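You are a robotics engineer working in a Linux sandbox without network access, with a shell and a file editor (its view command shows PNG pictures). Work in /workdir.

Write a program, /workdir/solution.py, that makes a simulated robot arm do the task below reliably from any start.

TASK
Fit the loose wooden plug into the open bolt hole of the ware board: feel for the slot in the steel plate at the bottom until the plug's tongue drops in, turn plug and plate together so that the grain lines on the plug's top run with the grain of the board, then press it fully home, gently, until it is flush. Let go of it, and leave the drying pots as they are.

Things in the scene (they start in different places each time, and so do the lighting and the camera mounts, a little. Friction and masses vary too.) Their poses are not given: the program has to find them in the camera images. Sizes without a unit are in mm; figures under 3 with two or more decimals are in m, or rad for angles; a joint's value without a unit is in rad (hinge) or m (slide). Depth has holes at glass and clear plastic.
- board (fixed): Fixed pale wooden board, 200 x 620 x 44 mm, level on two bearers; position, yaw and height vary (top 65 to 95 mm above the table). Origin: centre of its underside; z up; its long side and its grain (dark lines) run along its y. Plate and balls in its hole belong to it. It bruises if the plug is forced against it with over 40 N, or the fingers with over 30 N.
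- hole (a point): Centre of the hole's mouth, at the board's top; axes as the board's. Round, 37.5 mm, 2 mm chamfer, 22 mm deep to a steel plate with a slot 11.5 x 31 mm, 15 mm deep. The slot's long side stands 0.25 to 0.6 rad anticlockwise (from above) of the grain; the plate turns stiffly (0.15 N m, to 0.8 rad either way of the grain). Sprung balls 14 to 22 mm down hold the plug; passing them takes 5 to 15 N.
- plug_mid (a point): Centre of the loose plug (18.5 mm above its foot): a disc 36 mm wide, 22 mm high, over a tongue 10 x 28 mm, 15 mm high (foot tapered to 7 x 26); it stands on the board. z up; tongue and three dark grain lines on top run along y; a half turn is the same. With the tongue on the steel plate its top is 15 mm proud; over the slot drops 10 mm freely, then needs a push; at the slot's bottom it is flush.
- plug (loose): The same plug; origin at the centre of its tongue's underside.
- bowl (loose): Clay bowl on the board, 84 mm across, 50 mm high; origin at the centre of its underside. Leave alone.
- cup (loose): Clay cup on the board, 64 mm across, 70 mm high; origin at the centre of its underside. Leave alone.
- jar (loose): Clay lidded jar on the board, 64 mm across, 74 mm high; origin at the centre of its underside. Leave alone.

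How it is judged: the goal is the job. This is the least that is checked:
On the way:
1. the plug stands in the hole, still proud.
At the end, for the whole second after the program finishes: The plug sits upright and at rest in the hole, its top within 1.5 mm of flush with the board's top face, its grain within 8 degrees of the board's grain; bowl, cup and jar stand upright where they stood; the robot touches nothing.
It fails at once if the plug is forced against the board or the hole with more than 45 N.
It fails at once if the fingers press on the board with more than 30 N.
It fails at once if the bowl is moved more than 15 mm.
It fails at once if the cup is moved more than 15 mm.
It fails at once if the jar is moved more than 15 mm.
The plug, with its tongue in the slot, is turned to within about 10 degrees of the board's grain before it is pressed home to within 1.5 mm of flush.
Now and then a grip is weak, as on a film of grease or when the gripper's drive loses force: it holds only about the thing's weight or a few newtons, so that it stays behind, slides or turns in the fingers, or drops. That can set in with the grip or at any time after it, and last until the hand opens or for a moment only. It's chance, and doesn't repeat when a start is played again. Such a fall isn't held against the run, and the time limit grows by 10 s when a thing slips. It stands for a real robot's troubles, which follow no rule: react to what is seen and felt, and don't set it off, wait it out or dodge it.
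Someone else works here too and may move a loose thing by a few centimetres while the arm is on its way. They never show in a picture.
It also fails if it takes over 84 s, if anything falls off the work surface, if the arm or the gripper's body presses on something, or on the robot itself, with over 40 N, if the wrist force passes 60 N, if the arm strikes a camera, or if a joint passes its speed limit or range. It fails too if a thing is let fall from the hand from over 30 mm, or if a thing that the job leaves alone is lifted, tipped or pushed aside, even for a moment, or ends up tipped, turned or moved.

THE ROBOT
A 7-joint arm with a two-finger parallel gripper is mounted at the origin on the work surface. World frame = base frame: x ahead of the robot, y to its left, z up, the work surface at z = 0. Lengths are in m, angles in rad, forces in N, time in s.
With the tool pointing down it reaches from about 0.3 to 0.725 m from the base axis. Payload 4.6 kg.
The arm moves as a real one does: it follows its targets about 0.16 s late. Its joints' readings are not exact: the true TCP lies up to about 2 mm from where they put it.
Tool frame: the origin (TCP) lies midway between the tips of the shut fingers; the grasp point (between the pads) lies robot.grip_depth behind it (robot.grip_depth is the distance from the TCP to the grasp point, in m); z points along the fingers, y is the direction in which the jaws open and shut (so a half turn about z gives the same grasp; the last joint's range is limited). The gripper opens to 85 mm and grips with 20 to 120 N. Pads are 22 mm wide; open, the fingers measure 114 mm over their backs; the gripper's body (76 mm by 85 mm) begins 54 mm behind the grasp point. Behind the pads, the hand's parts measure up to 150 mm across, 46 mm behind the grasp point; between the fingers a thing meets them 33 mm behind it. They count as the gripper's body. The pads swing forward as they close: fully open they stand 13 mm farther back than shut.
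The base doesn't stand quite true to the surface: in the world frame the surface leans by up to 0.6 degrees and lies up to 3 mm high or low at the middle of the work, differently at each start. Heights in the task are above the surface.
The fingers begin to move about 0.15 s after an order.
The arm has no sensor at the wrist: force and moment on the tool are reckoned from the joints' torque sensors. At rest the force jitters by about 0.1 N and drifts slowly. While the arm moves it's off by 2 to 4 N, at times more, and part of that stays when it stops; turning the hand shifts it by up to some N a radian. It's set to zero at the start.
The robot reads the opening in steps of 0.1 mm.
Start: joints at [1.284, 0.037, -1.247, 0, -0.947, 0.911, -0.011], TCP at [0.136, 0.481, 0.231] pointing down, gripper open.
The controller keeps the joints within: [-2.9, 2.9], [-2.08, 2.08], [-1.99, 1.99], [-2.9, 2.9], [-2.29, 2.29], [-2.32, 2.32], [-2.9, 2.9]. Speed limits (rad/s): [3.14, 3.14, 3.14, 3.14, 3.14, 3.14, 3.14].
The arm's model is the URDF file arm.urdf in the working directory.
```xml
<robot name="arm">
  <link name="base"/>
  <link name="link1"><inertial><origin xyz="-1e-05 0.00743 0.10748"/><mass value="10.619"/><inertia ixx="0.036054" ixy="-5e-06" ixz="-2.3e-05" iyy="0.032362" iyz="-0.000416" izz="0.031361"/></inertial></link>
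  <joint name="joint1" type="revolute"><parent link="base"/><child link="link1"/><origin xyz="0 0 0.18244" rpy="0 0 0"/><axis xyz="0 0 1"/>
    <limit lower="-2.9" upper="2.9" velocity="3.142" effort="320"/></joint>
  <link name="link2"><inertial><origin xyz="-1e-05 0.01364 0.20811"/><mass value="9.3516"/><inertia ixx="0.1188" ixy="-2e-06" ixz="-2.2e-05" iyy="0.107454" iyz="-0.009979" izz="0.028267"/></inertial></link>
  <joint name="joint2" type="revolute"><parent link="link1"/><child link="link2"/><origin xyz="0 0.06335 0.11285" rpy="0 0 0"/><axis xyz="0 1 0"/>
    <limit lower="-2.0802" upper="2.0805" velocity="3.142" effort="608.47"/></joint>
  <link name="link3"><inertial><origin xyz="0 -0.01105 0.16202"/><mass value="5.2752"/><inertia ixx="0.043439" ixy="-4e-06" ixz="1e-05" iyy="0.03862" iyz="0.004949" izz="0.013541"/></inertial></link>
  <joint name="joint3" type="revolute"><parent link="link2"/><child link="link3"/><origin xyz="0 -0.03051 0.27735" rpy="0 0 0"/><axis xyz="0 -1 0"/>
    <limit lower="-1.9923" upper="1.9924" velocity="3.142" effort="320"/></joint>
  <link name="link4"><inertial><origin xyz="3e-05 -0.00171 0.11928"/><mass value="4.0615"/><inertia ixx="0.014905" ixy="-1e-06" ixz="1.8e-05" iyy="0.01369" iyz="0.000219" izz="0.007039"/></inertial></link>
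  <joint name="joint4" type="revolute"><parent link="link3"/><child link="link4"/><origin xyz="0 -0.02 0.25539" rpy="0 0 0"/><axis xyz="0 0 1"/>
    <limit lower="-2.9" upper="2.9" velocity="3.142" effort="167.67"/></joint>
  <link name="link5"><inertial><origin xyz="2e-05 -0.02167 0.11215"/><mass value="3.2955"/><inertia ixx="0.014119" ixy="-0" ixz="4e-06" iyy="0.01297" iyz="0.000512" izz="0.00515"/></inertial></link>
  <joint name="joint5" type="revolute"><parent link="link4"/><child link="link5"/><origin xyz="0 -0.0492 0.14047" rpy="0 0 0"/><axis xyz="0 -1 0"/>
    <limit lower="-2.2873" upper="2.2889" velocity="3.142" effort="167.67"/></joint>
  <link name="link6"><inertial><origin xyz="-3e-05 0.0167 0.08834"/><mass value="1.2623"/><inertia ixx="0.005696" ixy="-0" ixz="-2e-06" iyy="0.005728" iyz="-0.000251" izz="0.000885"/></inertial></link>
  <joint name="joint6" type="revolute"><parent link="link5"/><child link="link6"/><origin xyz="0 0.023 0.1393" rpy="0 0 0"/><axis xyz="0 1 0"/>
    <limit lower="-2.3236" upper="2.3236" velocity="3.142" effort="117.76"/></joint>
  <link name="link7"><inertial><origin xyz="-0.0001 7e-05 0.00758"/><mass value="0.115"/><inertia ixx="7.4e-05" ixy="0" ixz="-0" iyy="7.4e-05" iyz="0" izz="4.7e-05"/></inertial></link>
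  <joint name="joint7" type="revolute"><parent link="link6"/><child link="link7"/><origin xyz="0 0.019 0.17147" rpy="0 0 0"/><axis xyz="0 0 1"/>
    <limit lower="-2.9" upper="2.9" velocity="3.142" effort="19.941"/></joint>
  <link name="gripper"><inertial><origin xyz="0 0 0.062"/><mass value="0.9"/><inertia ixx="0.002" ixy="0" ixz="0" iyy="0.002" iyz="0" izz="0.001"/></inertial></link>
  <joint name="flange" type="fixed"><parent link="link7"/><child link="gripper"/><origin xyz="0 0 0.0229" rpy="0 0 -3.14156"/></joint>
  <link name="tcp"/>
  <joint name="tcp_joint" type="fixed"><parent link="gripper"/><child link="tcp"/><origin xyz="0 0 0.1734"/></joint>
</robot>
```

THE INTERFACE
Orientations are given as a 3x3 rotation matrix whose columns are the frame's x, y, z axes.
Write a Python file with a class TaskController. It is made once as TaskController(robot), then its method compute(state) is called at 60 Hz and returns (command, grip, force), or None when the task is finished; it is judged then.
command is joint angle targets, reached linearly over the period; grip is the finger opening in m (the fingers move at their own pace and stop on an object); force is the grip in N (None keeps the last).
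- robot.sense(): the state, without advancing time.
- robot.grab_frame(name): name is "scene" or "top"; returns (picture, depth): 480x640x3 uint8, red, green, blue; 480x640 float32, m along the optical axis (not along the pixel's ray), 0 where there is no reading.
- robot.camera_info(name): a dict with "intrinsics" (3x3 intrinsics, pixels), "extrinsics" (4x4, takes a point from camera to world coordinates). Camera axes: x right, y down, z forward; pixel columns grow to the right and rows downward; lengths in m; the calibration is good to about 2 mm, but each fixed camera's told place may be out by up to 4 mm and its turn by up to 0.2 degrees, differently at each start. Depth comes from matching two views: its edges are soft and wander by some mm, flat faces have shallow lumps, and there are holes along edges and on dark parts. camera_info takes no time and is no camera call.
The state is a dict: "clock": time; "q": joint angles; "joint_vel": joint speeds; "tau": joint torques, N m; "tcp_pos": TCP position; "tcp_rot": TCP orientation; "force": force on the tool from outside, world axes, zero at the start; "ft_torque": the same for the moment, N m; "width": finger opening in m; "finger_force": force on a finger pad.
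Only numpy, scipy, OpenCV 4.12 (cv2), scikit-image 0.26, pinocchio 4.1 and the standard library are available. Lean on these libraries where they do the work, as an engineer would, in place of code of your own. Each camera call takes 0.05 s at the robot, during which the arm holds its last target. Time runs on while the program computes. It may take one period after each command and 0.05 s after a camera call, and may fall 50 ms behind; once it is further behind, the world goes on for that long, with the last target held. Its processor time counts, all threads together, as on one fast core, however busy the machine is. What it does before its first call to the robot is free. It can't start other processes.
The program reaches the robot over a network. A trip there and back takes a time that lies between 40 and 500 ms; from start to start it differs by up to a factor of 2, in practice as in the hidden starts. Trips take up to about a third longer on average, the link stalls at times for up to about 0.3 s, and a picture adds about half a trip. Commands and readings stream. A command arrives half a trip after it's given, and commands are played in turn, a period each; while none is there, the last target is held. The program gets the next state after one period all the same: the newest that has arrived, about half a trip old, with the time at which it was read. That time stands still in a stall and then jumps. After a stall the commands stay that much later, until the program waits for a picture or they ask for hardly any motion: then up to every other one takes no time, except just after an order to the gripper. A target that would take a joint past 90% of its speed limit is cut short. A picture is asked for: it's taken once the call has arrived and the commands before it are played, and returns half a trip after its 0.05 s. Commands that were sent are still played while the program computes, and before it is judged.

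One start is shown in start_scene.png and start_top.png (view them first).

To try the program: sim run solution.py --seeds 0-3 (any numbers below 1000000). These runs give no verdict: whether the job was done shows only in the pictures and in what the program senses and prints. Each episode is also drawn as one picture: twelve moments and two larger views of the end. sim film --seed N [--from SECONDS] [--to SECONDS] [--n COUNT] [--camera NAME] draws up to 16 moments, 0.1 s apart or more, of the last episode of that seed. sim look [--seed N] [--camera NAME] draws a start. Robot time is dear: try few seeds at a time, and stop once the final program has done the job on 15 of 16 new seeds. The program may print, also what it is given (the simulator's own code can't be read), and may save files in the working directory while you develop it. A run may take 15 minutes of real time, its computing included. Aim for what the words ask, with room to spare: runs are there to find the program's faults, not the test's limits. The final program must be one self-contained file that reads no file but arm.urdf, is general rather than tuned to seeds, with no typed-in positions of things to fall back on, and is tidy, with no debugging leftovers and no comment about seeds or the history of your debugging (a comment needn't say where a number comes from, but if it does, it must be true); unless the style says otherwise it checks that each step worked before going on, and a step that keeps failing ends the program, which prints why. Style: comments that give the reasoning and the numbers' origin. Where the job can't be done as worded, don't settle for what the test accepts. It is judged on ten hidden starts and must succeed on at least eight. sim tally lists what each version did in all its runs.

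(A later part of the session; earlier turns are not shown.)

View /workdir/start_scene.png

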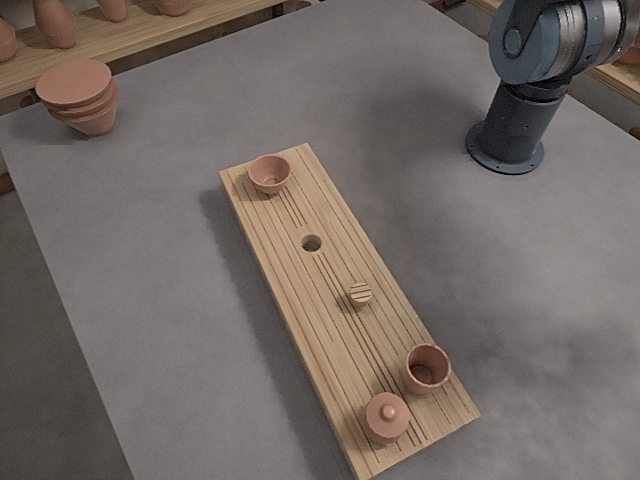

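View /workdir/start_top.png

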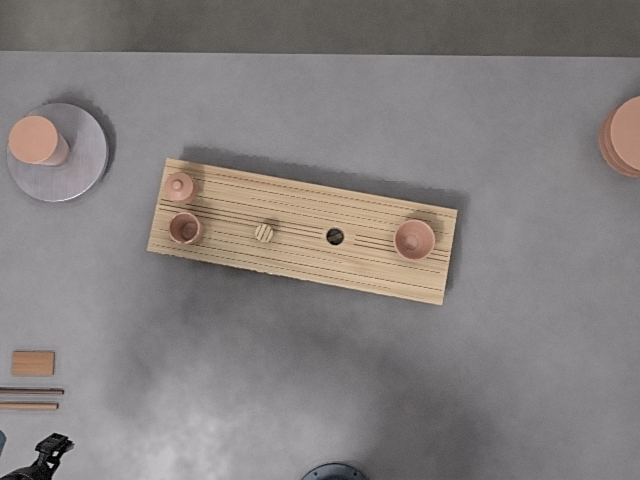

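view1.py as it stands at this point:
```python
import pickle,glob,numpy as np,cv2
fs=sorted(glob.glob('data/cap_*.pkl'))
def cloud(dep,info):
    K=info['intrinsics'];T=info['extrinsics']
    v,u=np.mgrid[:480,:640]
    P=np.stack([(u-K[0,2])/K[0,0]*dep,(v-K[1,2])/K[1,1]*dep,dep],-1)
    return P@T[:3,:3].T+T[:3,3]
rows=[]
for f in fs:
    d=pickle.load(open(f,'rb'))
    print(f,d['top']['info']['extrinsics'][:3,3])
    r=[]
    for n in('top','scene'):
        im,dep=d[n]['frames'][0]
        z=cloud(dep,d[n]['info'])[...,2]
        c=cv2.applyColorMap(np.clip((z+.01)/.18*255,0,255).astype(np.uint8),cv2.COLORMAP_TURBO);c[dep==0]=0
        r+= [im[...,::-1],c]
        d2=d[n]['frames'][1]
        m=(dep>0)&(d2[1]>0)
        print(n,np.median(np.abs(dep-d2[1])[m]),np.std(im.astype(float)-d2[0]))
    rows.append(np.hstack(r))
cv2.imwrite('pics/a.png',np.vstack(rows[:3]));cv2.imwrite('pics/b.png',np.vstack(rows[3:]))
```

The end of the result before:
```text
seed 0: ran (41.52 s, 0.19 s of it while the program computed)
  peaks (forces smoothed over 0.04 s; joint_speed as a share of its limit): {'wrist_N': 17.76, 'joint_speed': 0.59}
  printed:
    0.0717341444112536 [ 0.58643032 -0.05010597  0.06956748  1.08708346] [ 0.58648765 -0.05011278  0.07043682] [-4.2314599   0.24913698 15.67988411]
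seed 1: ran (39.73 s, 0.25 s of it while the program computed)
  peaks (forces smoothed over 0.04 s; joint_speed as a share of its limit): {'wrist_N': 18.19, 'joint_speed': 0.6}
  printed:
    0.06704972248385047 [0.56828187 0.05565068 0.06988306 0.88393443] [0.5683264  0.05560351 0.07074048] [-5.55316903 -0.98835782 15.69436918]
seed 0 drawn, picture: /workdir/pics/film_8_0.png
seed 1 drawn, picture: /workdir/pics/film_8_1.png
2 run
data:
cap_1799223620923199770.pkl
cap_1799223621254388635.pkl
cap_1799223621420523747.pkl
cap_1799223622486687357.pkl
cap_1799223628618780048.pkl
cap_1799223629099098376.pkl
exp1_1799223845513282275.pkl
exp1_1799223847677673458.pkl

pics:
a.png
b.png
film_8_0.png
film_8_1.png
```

```bash
cd /workdir; python -c "import matplotlib; print(matplotlib.__version__)"; cat > view3.py <<'E'
import pickle,glob,numpy as np,cv2
np.set_printoptions(precision=3,suppress=True,linewidth=200)
rows=[]
for f in sorted(glob.glob('data/exp1_*.pkl')):
    d=pickle.load(open(f,'rb')); info=d['info']['scene'];K=info['intrinsics'];T=info['extrinsics']
    r=[]
    for t,sc,tp,st in d['pics'][1:]:
        p=K@((st['tcp_pos']-T[:3,3])@T[:3,:3]);u,v=p[:2]/p[2]
        s=5;M=np.array([[1/s,0,u-200/s],[0,1/s,v-200/s]])
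        c=cv2.warpAffine(sc[0],M,(400,400),flags=cv2.INTER_CUBIC|cv2.WARP_INVERSE_MAP)[...,::-1].copy()
        cv2.circle(c,(200,200),2,(0,0,255),-1);cv2.putText(c,t,(5,20),0,.6,(0,255,0))
        r.append(c)
    r+=[r[0]*0]*(10-len(r))
    rows+=[np.hstack(r[:5]),np.hstack(r[5:])]
    L=d['log']
    print(f)
    idx=[i for i,l in enumerate(L) if l['tag']=='hold'][0]
    for i in list(range(0,idx-60,30))+list(range(idx-60,idx+60,4))+list(range(idx+60,len(L),20)):
        l=L[i];print(i,l['tag'],'%.3f'%l['clock'],'%.2f'%(l['cmd'][2]*1e3),(l['tcp_pos']-l['cmd'][:3])*1e3,l['force'],l['ft_torque'],'%.1f %.1f'%(l['width']*1e3,l['finger_force']))
cv2.imwrite('pics/a.png',np.vstack(rows))
E
python view3.py > out.txt; head -165 out.txt
```

View /workdir/pics/a.png

View /workdir/pics/film_8_0.png

```text
data/exp1_1799223845513282275.pkl
0  0.000 231.02 [-0.001  0.001  0.   ] [0. 0. 0.] [ 0.003 -0.006  0.002] 85.4 0.0
30  1.125 230.95 [-25.506  25.158   0.071] [ 1.32   1.136 -0.346] [ 0.022 -0.016 -0.06 ] 61.5 0.0
60  1.625 230.68 [-86.371  85.725   0.327] [-0.543  0.627  0.357] [0.048 0.006 0.001] 0.0 0.0
90  2.125 230.31 [-108.196  107.859    0.08 ] [-1.478  0.629 -0.087] [0.002 0.054 0.1  ] 0.0 0.0
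120  2.633 230.05 [-65.902  65.503  -0.01 ] [-1.449  0.24   0.282] [0.013 0.02  0.134] 0.0 0.0
150  3.125 230.00 [-10.055   9.03   -0.294] [-0.547  0.26  -0.397] [-0.032  0.032  0.084] 0.0 0.0
180  3.625 195.79 [-0.023  0.227 32.018] [-0.674 -0.031 -0.505] [-0.038  0.08   0.034] 0.0 0.0
210  4.125 108.29 [ 0.174  0.066 60.457] [-1.735 -1.295  0.447] [-0.018  0.021  0.002] 0.0 0.0
240  4.625 79.05 [-0.032  0.057 12.505] [-1.106 -0.835  0.133] [-0.002  0.002  0.01 ] 0.0 0.0
270  5.125 79.05 [0.108 0.012 0.23 ] [-0.923 -0.54   1.245] [ 0.038 -0.046  0.012] 0.0 0.0
300 touch 5.625 78.22 [0.011 0.012 0.672] [-1.598 -0.109  1.443] [ 0.068 -0.058  0.072] 0.0 0.0
330 touch 6.125 77.22 [0.004 0.009 0.692] [-1.979 -0.077  0.968] [ 0.047 -0.022  0.092] 0.0 0.0
360 touch 6.633 76.22 [ 0.005 -0.038  0.668] [-1.568  0.448  0.531] [ 0.034 -0.009  0.099] 0.0 0.0
390 touch 7.133 75.22 [-0.007 -0.054  0.664] [-1.159  0.081  0.977] [ 0.045 -0.028  0.053] 0.0 0.0
420 touch 7.625 74.22 [ 0.015 -0.059  0.699] [-1.618  0.103  0.525] [0.015 0.002 0.079] 0.0 0.0
450 touch 8.133 73.22 [-0.002 -0.063  0.671] [-0.753 -0.304  1.535] [ 0.06  -0.092  0.006] 0.0 0.0
480 touch 8.625 72.22 [ 0.004 -0.045  0.687] [-1.432 -0.261  1.484] [ 0.07  -0.047  0.082] 0.0 0.0
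491 touch 8.808 71.85 [ 0.004 -0.057  0.693] [-1.637  0.27   1.307] [ 0.06  -0.048  0.083] 0.0 0.0
495 touch 8.875 71.72 [ 0.007 -0.056  0.692] [-1.935 -0.048  1.577] [ 0.075 -0.059  0.088] 0.0 0.0
499 touch 8.942 71.58 [ 0.01  -0.052  0.689] [-2.056 -0.239  1.316] [ 0.047 -0.03   0.086] 0.0 0.0
503 touch 9.008 71.45 [ 0.001 -0.049  0.683] [-1.841  0.004  0.892] [ 0.039 -0.015  0.088] 0.0 0.0
507 touch 9.075 71.32 [ 0.001 -0.056  0.689] [-1.73  -0.398  0.807] [ 0.023 -0.015  0.054] 0.0 0.0
511 touch 9.142 71.18 [-0.002 -0.056  0.683] [-1.537 -0.438  1.206] [ 0.037 -0.029  0.037] 0.0 0.0
515 touch 9.208 71.05 [ 0.016 -0.047  0.696] [-1.698 -0.55   1.385] [ 0.049 -0.057  0.045] 0.0 0.0
519 touch 9.283 70.92 [ 0.006 -0.051  0.672] [-1.651  0.168  0.902] [ 0.039 -0.021  0.081] 0.0 0.0
523 touch 9.342 70.78 [ 0.011 -0.063  0.697] [-1.843  0.071  1.141] [ 0.057 -0.033  0.096] 0.0 0.0
527 touch 9.417 70.65 [ 0.007 -0.048  0.67 ] [-1.771  0.052  0.862] [ 0.035 -0.01   0.085] 0.0 0.0
531 touch 9.483 70.52 [ 0.003 -0.048  0.664] [-1.372 -0.281  0.896] [ 0.022 -0.02   0.033] 0.0 0.0
535 touch 9.542 70.38 [ 0.016 -0.052  0.685] [-1.439  0.114  0.848] [ 0.048 -0.031  0.068] 0.0 0.0
539 touch 9.600 70.25 [ 0.006 -0.042  0.704] [-1.252  0.167  1.13 ] [ 0.054 -0.043  0.079] 0.0 0.0
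543 touch 9.675 70.12 [ 0.007 -0.058  0.703] [-1.497  0.282  3.636] [0.055 0.034 0.061] 0.0 1.3
547 touch 9.742 69.98 [ 0.014 -0.06   0.827] [-1.984  0.052  5.516] [0.049 0.117 0.068] 0.0 1.9
551 hold 9.817 69.88 [ 0.026 -0.055  0.915] [-3.586 -0.177  8.339] [0.003 0.386 0.074] 0.0 3.5
555 hold 9.875 69.88 [ 0.028 -0.059  0.908] [-4.247 -0.242 10.176] [-0.041  0.505  0.083] 0.0 4.4
559 hold 9.942 69.88 [ 0.034 -0.059  0.894] [-5.079 -0.512 12.137] [-0.071  0.652  0.078] 0.0 5.4
563 hold 10.008 69.88 [ 0.046 -0.05   0.894] [-5.661 -0.834 14.098] [-0.113  0.784  0.075] 0.0 6.5
567 hold 10.083 69.88 [ 0.037 -0.055  0.871] [-6.069 -1.019 16.083] [-0.133  0.902  0.075] 0.0 7.3
571 hold 10.150 69.88 [ 0.053 -0.05   0.881] [-6.421 -0.988 16.561] [-0.144  0.957  0.074] 0.0 7.7
575 hold 10.217 69.88 [ 0.052 -0.05   0.879] [-6.366 -1.055 16.608] [-0.157  0.976  0.054] 0.0 7.8
579 hold 10.283 69.88 [ 0.046 -0.067  0.869] [-6.519 -1.137 16.885] [-0.159  0.994  0.057] 0.0 7.9
583 hold 10.342 69.88 [ 0.043 -0.06   0.873] [-6.51  -1.035 17.011] [-0.159  0.99   0.063] 0.0 7.9
587 hold 10.408 69.88 [ 0.044 -0.059  0.869] [-6.631 -1.008 17.266] [-0.16   1.005  0.063] 0.0 7.9
591 hold 10.475 69.88 [ 0.057 -0.062  0.88 ] [-6.684 -1.155 17.048] [-0.153  1.     0.054] 0.0 7.9
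595 hold 10.542 69.88 [ 0.046 -0.049  0.868] [-6.674 -1.214 17.175] [-0.158  0.995  0.065] 0.0 7.9
599 hold 10.617 69.88 [ 0.04  -0.055  0.866] [-6.453 -0.918 17.183] [-0.151  1.005  0.06 ] 0.0 7.9
603 hold 10.683 69.88 [ 0.04  -0.054  0.862] [-6.701 -1.202 17.13 ] [-0.159  1.008  0.058] 0.0 7.9
607 hold 10.742 69.88 [ 0.04  -0.059  0.86 ] [-6.378 -1.194 17.24 ] [-0.16   0.994  0.056] 0.0 7.9
611 hold 10.808 69.88 [ 0.053 -0.053  0.874] [-6.718 -1.265 17.105] [-0.163  0.995  0.054] 0.0 7.9
631 hold 11.142 69.88 [ 0.051 -0.056  0.863] [-6.37  -1.105 17.105] [-0.163  1.     0.065] 0.0 7.9
651 up 12.067 69.92 [ 0.042 -0.053  0.833] [-6.401 -1.68  17.078] [-0.164  0.999  0.047] 0.0 7.9
671 up 12.408 70.43 [ 0.058 -0.042  0.334] [-6.597 -1.388 17.187] [-0.161  1.005  0.036] 0.0 7.9
691 up 12.733 71.64 [ 0.053 -0.067 -0.881] [-6.559 -1.35  17.29 ] [-0.16   0.995  0.05 ] 0.0 7.9
711 up 13.067 73.13 [ 0.012 -0.052 -2.35 ] [-3.661 -0.911  8.921] [-0.028  0.441  0.036] 0.0 3.7
731 up 13.400 74.28 [ 0.066 -0.053 -1.83 ] [-0.777 -0.715  1.258] [ 0.033 -0.055 -0.011] 0.0 0.0
751 up 13.733 74.72 [ 0.06  -0.054 -0.582] [-0.932  0.594 -0.043] [0.004 0.03  0.079] 0.0 0.0
771 up 14.067 74.74 [ 0.013 -0.048 -0.064] [-1.016  0.687 -0.548] [-0.02   0.077  0.098] 0.0 0.0
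791 up 14.400 74.74 [ 0.007 -0.055  0.003] [-0.936  0.88  -0.711] [-0.013  0.072  0.101] 0.0 0.0
811 up 15.333 74.74 [ 0.001 -0.052 -0.   ] [-1.025  0.833 -0.807] [-0.015  0.078  0.103] 0.0 0.0
831 up 15.675 74.74 [-0.004 -0.056 -0.01 ] [-1.675  0.203  0.378] [0.022 0.008 0.084] 0.0 0.0
851 up 16.000 74.74 [ 0.021 -0.054  0.009] [-3.447 -1.011  0.572] [-0.017  0.037 -0.024] 0.0 0.0
871 up 16.342 74.74 [ 0.01  -0.052  0.009] [-4.351 -0.248 -0.111] [-0.004  0.115 -0.073] 0.0 0.0
891 up 16.675 74.74 [ 0.002 -0.052  0.001] [-5.519  0.384  0.121] [ 0.008  0.114 -0.053] 0.0 0.0
911 up 17.608 74.74 [-0.008 -0.    -0.005] [-5.668  0.874  0.476] [ 0.017  0.112 -0.022] 0.0 0.0
931 up 17.933 74.74 [-0.009  0.01  -0.01 ] [-6.557  1.933  0.496] [ 0.023  0.134 -0.05 ] 0.0 0.0
951 up 18.283 74.74 [ 0.007 -0.002  0.   ] [-5.981  2.819  0.539] [ 0.056  0.138 -0.185] 0.0 0.0
971 up 18.608 74.74 [-0.003  0.005 -0.004] [-6.31   3.518 -0.607] [ 0.122  0.197 -0.273] 0.0 0.0
991 lat 19.542 74.74 [-0.027  0.056 -0.002] [-6.033  1.91  -0.304] [ 0.088  0.171 -0.305] 0.0 0.0
1011 lat 19.875 74.74 [-2.177  0.07   0.122] [-5.918  1.88  -0.748] [ 0.091  0.195 -0.341] 0.0 0.0
1031 lat 20.208 74.74 [-1.101  0.225  0.175] [-7.111  2.736 -0.02 ] [ 0.069  0.182 -0.366] 0.0 0.0
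1051 lat 20.542 74.74 [-0.111  0.316  0.015] [-6.7    3.026 -0.807] [ 0.135  0.21  -0.319] 0.0 0.0
1071 lat 20.875 74.74 [ 1.316  0.064 -0.002] [-7.057  1.98  -0.583] [ 0.087  0.194 -0.385] 0.0 0.0
1091 lat 21.208 74.74 [ 2.259 -0.017  0.277] [-5.694  1.732 -0.781] [ 0.114  0.189 -0.314] 0.0 0.0
1111 lat 21.550 74.74 [ 0.176 -0.184  0.062] [-6.64   3.778  0.668] [ 0.051  0.148 -0.284] 0.0 0.0
1131 lat 21.875 74.74 [ 0.043 -0.707  0.011] [-6.666  3.465  0.604] [ 0.035  0.141 -0.292] 0.0 0.0
1151 lat 22.208 74.74 [-0.058 -2.368 -0.008] [-6.84   2.951  0.098] [ 0.069  0.174 -0.335] 0.0 0.0
1171 lat 22.542 74.74 [-0.318 -0.212 -0.121] [-6.871  3.51   1.008] [ 0.028  0.13  -0.314] 0.0 0.0
1191 lat 22.875 74.74 [-0.118  0.069 -0.105] [-6.553  3.853  1.146] [ 0.03   0.126 -0.27 ] 0.0 0.0
1211 lat 23.208 74.74 [-0.113  2.495 -0.053] [-6.704  4.061  1.007] [ 0.018  0.126 -0.274] 0.0 0.0
1231 lat 23.542 74.74 [ 0.134  1.049 -0.044] [-6.605  4.532  0.39 ] [ 0.099  0.159 -0.24 ] 0.0 0.0
1251 lat 23.875 74.74 [0.175 0.086 0.145] [-6.14   3.678  0.134] [ 0.1    0.17  -0.259] 0.0 0.0
1271 open 24.217 80.49 [ 0.027  0.039 -5.688] [-6.36   3.963 -0.402] [ 0.118  0.173 -0.252] 0.0 0.0
1291 open 24.542 107.12 [ -0.246   0.02  -27.144] [-6.14   2.141 -1.276] [ 0.113  0.212 -0.273] 0.0 0.0
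1311 open 24.883 141.25 [ -0.094   0.021 -34.857] [-4.869  0.959 -0.013] [ 0.017  0.116 -0.077] 0.0 0.0
1331 open 25.208 159.44 [  0.091   0.037 -20.4  ] [-2.673  0.4    0.199] [0.011 0.074 0.095] 0.0 0.0
1351 open 25.542 160.74 [ 1.047 -1.659 -2.924] [-1.3   -0.347 -1.207] [-0.063  0.11   0.049] 0.0 0.0
1371 open 25.875 160.74 [ 15.63  -27.48    0.386] [-0.793  0.335  0.015] [-0.032  0.04   0.076] 19.6 0.0
1391 open 26.208 160.74 [ 17.836 -30.917   0.167] [ 0.406  1.074 -0.148] [0.017 0.004 0.071] 68.9 0.0
1411 open 26.542 160.74 [ 2.652 -4.447  0.087] [-0.673 -1.152 -0.59 ] [-0.049  0.051 -0.09 ] 85.0 0.0
1431 open 26.883 160.74 [ 0.101 -0.225 -0.025] [-0.871 -0.97   0.346] [-0.    -0.011 -0.023] 85.0 0.0
1451 open 27.808 156.53 [-0.001 -0.013  4.205] [-1.015 -0.797  0.048] [-0.037  0.024 -0.018] 85.0 0.0
1471 open 28.142 137.02 [-0.413 -0.11  19.597] [-0.704 -0.31   0.094] [-0.018  0.038  0.022] 85.0 0.0
1491 open 28.475 112.02 [-0.068 -0.03  25.479] [-0.739 -0.257  1.048] [ 0.044 -0.039  0.024] 85.0 0.0
1511 open 28.808 98.69 [-0.039 -0.031 14.301] [-0.499 -0.888  0.303] [-0.007 -0.009 -0.02 ] 85.0 0.0
1531 open 29.142 97.74 [-0.022 -0.011  1.698] [-0.282  1.086 -0.513] [0.016 0.03  0.087] 85.0 0.0
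1551 open 29.475 97.74 [ 0.046 -0.015  0.109] [-1.713  0.318  0.165] [0.016 0.018 0.084] 85.0 0.0
1571 close 30.417 97.74 [ 0.009 -0.017  0.004] [-1.491  0.263  0.167] [0.015 0.017 0.091] 85.0 0.0
1591 close 30.742 97.74 [ 0.015 -0.018  0.006] [-1.504  0.562  0.038] [0.015 0.026 0.099] 40.9 0.0
1611 close 31.075 97.74 [ 0.085  0.079 -0.02 ] [-0.681 -0.32   0.163] [ 0.004 -0.006 -0.002] 33.7 41.6
1631 close 31.408 97.74 [ 0.082  0.081 -0.018] [-0.524 -0.701  0.12 ] [-0.001 -0.02   0.01 ] 34.3 27.3
1651 close 32.350 98.15 [ 0.076  0.083 -0.439] [-1.084 -0.458  0.26 ] [ 0.002 -0.007  0.025] 34.3 27.3
1671 close 32.683 101.53 [ 0.079  0.084 -3.808] [-1.199 -0.457  0.152] [ 0.017 -0.01   0.021] 34.3 27.3
1691 close 33.025 101.74 [ 0.058  0.075 -0.793] [-1.65  -0.506 -0.021] [-0.011  0.019  0.037] 34.3 27.3
1711 close 33.950 101.73 [-0.014  0.06   0.01 ] [-2.302 -0.686 -0.046] [-0.006  0.048  0.073] 34.3 27.3
1731 close 34.283 99.90 [-0.025  0.056  1.829] [-2.269 -0.582 -0.263] [-0.009  0.047  0.071] 34.3 27.3
1751 close 34.617 97.78 [-0.074  0.045  3.091] [-1.831 -0.048  0.913] [ 0.036 -0.03   0.066] 34.3 27.3
1771 close 34.950 97.74 [-0.097  0.013  0.32 ] [-0.685 -0.701 -0.229] [-0.006  0.011  0.006] 34.3 27.3
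1791 release 35.283 97.74 [-0.007 -0.015  0.041] [-1.169 -0.083  0.365] [ 0.026 -0.019  0.051] 34.3 27.3
1811 release 35.617 97.74 [ 0.007 -0.024  0.013] [-1.356  0.045  0.77 ] [ 0.024 -0.002  0.049] 58.6 0.0
1831 release 35.958 97.74 [ 0.015 -0.022  0.016] [-1.384 -0.195  0.91 ] [ 0.032 -0.013  0.061] 60.0 0.0
1851 release 36.283 99.71 [ 0.01  -0.013 -1.962] [-1.571 -0.177  0.616] [ 0.027 -0.012  0.066] 60.0 0.0
1871 release 36.617 120.58 [  0.069  -0.007 -21.591] [-1.285 -0.241 -0.133] [0.004 0.007 0.038] 60.0 0.0
1891 release 36.950 139.60 [  0.179   0.014 -19.789] [-0.898 -0.307  0.352] [ 0.008 -0.006  0.043] 60.0 0.0
1911 release 37.283 140.74 [ 0.15   0.018 -2.21 ] [-1.036 -0.015  0.04 ] [-0.004  0.037  0.042] 60.0 0.0
data/exp1_1799223847677673458.pkl
0  0.000 231.14 [-0.001  0.002  0.   ] [0. 0. 0.] [-0.002 -0.001 -0.003] 85.4 0.0
30  1.050 231.07 [-25.622  31.02    0.703] [-0.558  0.718 -0.942] [ 0.087  0.017 -0.017] 57.8 0.0
60  1.550 230.77 [-84.36  100.945   0.578] [-0.678  1.49  -1.015] [ 0.174  0.037 -0.034] 0.0 0.0
90  2.042 230.35 [-106.64   128.526    0.16 ] [ 0.303  0.794 -1.332] [ 0.104 -0.084 -0.041] 0.0 0.0
120  2.542 230.06 [-66.135  79.61    0.364] [ 0.258  0.143 -0.979] [ 0.046 -0.127 -0.03 ] 0.0 0.0
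150  3.050 230.00 [-8.84   9.363 -0.247] [ 2.914 -0.426 -1.407] [-0.057 -0.519 -0.092] 0.0 0.0
180  3.542 196.86 [ 0.019  0.226 30.407] [ 0.211  0.654 -0.286] [ 0.119 -0.037 -0.033] 0.0 0.0
210  4.042 112.07 [ 0.148  0.035 55.604] [ 0.513  0.13  -0.236] [-0.007 -0.079 -0.009] 0.0 0.0
240  4.542 83.73 [-0.019  0.057 10.751] [ 0.73   0.535 -0.423] [ 0.077 -0.135 -0.042] 0.0 0.0
270  5.050 83.73 [ 0.088 -0.008  0.189] [ 0.306 -0.131 -0.758] [-0.051 -0.111 -0.02 ] 0.0 0.0
300 touch 5.550 82.90 [-0.01  -0.056  0.621] [ 0.499 -0.598 -0.341] [-0.107 -0.103  0.004] 0.0 0.0
330 touch 6.050 81.90 [-0.008 -0.044  0.62 ] [ 0.614 -0.255 -0.652] [-0.049 -0.143 -0.012] 0.0 0.0
360 touch 6.550 80.90 [-0.014 -0.049  0.637] [ 1.05   0.006 -0.574] [-0.013 -0.196 -0.046] 0.0 0.0
390 touch 7.050 79.90 [-0.007 -0.054  0.642] [ 0.294  0.383 -0.699] [ 0.063 -0.069 -0.019] 0.0 0.0
420 touch 7.550 78.90 [-0.01  -0.054  0.638] [ 1.37   0.569 -0.643] [ 0.061 -0.276 -0.074] 0.0 0.0
450 touch 8.050 77.90 [-0.002 -0.061  0.645] [ 2.219  1.037 -0.715] [ 0.125 -0.396 -0.101] 0.0 0.0
480 touch 8.550 76.90 [-0.015 -0.065  0.636] [1.153 0.488 0.088] [ 0.075 -0.22  -0.059] 0.0 0.0
510 touch 9.042 75.90 [ 0.003 -0.059  0.653] [ 0.528 -0.308 -0.029] [-0.072 -0.092 -0.001] 0.0 0.0
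540 touch 9.542 74.90 [-0.002 -0.063  0.658] [ 0.924 -0.558 -0.309] [-0.116 -0.167 -0.01 ] 0.0 0.0
570 touch 10.050 73.90 [-0.012 -0.052  0.633] [ 0.211 -1.243  0.425] [-0.18  -0.026  0.034] 0.0 0.0
600 touch 10.550 72.90 [-0.018 -0.056  0.627] [ 0.82  -0.232  0.392] [-0.046 -0.111 -0.013] 0.0 0.0
630 touch 11.050 71.90 [-0.009 -0.05   0.633] [ 1.004 -0.079  0.162] [-0.018 -0.159 -0.026] 0.0 0.0
641 touch 11.233 71.53 [-0.002 -0.045  0.635] [ 0.443 -0.196 -0.552] [-0.086 -0.07   0.006] 0.0 0.0
645 touch 11.292 71.40 [ 0.001 -0.055  0.658] [-0.208 -0.528 -0.749] [-0.107  0.014  0.027] 0.0 0.0
649 touch 11.367 71.27 [-0.011 -0.055  0.633] [-0.455 -0.371 -0.547] [-0.093  0.024  0.029] 0.0 0.0
653 touch 11.425 71.13 [-0.001 -0.048  0.649] [ 0.118 -0.317 -0.762] [-0.071 -0.029  0.008] 0.0 0.0
657 touch 11.500 71.00 [-0.006 -0.062  0.639] [-0.114 -0.063 -0.973] [-0.066 -0.02   0.011] 0.0 0.0
661 touch 11.567 70.87 [-0.01  -0.048  0.636] [ 0.247  0.132 -0.865] [-0.025 -0.074 -0.011] 0.0 0.0
665 touch 11.625 70.73 [-0.009 -0.053  0.647] [-0.023  0.147 -0.348] [ 0.008 -0.038 -0.004] 0.0 0.0
669 touch 11.692 70.60 [-0.008 -0.063  0.656] [ 0.13  -0.004 -0.354] [-0.025 -0.071 -0.011] 0.0 0.0
673 touch 11.767 70.47 [-0.007 -0.053  0.632] [ 0.505 -0.231 -0.626] [-0.04  -0.11  -0.011] 0.0 0.0
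677 touch 11.833 70.33 [ 0.012 -0.019  0.648] [ 0.825 -0.037 -0.878] [-0.035 -0.179 -0.026] 0.0 0.0
681 touch 11.900 70.20 [0.002 0.003 0.632] [ 1.44  -0.177 -0.917] [-0.059 -0.266 -0.039] 0.0 0.0
685 touch 11.967 70.07 [0.005 0.007 0.633] [ 1.393  0.182 -0.942] [-0.028 -0.294 -0.055] 0.0 0.0
689 touch 12.033 69.93 [-0.002 -0.002  0.636] [ 1.426 -0.441 -1.136] [-0.093 -0.272 -0.028] 0.0 0.0
693 touch 12.100 69.80 [0.018 0.003 0.717] [ 0.474 -0.419  1.382] [-0.07  -0.11  -0.028] 0.0 1.3
697 touch 12.158 69.67 [0.026 0.002 0.834] [-0.019 -0.025  3.218] [-0.066 -0.02  -0.037] -0.0 2.1
701 hold 12.233 69.57 [ 0.039 -0.006  0.913] [-0.913 -0.118  6.295] [-0.058  0.171 -0.037] -0.0 3.7
705 hold 12.292 69.57 [ 0.04  -0.006  0.915] [-1.704 -0.208  8.028] [-0.039  0.292 -0.036] 0.0 4.5
709 hold 12.367 69.57 [ 0.047 -0.003  0.891] [-2.408 -0.166 10.521] [-0.024  0.495 -0.041] 0.0 5.7
713 hold 12.433 69.57 [ 0.055 -0.004  0.884] [-3.3   -0.049 12.325] [-0.033  0.602 -0.032] 0.0 6.7
717 hold 12.500 69.57 [ 0.057 -0.011  0.885] [-3.268 -0.25  13.561] [-0.03   0.657 -0.038] 0.0 7.2
721 hold 12.567 69.57 [ 0.054 -0.012  0.869] [-3.661 -0.107 13.782] [-0.031  0.714 -0.037] 0.0 7.4
725 hold 12.633 69.57 [ 0.062 -0.01   0.871] [-4.11  -0.064 14.723] [-0.01   0.784 -0.05 ] 0.0 7.7
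729 hold 12.700 69.57 [ 0.062 -0.016  0.87 ] [-3.89   0.012 14.43 ] [-0.025  0.784 -0.046] 0.0 7.7
733 hold 12.767 69.57 [ 0.066 -0.006  0.866] [-3.948 -0.243 14.512] [-0.004  0.775 -0.053] 0.0 7.7
737 hold 12.833 69.57 [ 0.059 -0.006  0.875] [-3.944 -0.141 14.583] [-0.019  0.777 -0.043] 0.0 7.7
741 hold 12.892 69.57 [ 0.062 -0.011  0.869] [-4.044 -0.157 14.515] [-0.02   0.771 -0.05 ] 0.0 7.7
745 hold 12.967 69.57 [ 0.064 -0.018  0.886] [-4.028 -0.295 14.629] [-0.014  0.776 -0.045] 0.0 7.7
749 hold 13.033 69.57 [ 0.055 -0.007  0.866] [-3.979 -0.098 14.552] [-0.026  0.764 -0.051] 0.0 7.7
Traceback (most recent call last):
  File "<string>", line 1, in <module>
    import matplotlib; print(matplotlib.__version__)
    ^^^^^^^^^^^^^^^^^
ModuleNotFoundError: No module named 'matplotlib'
```

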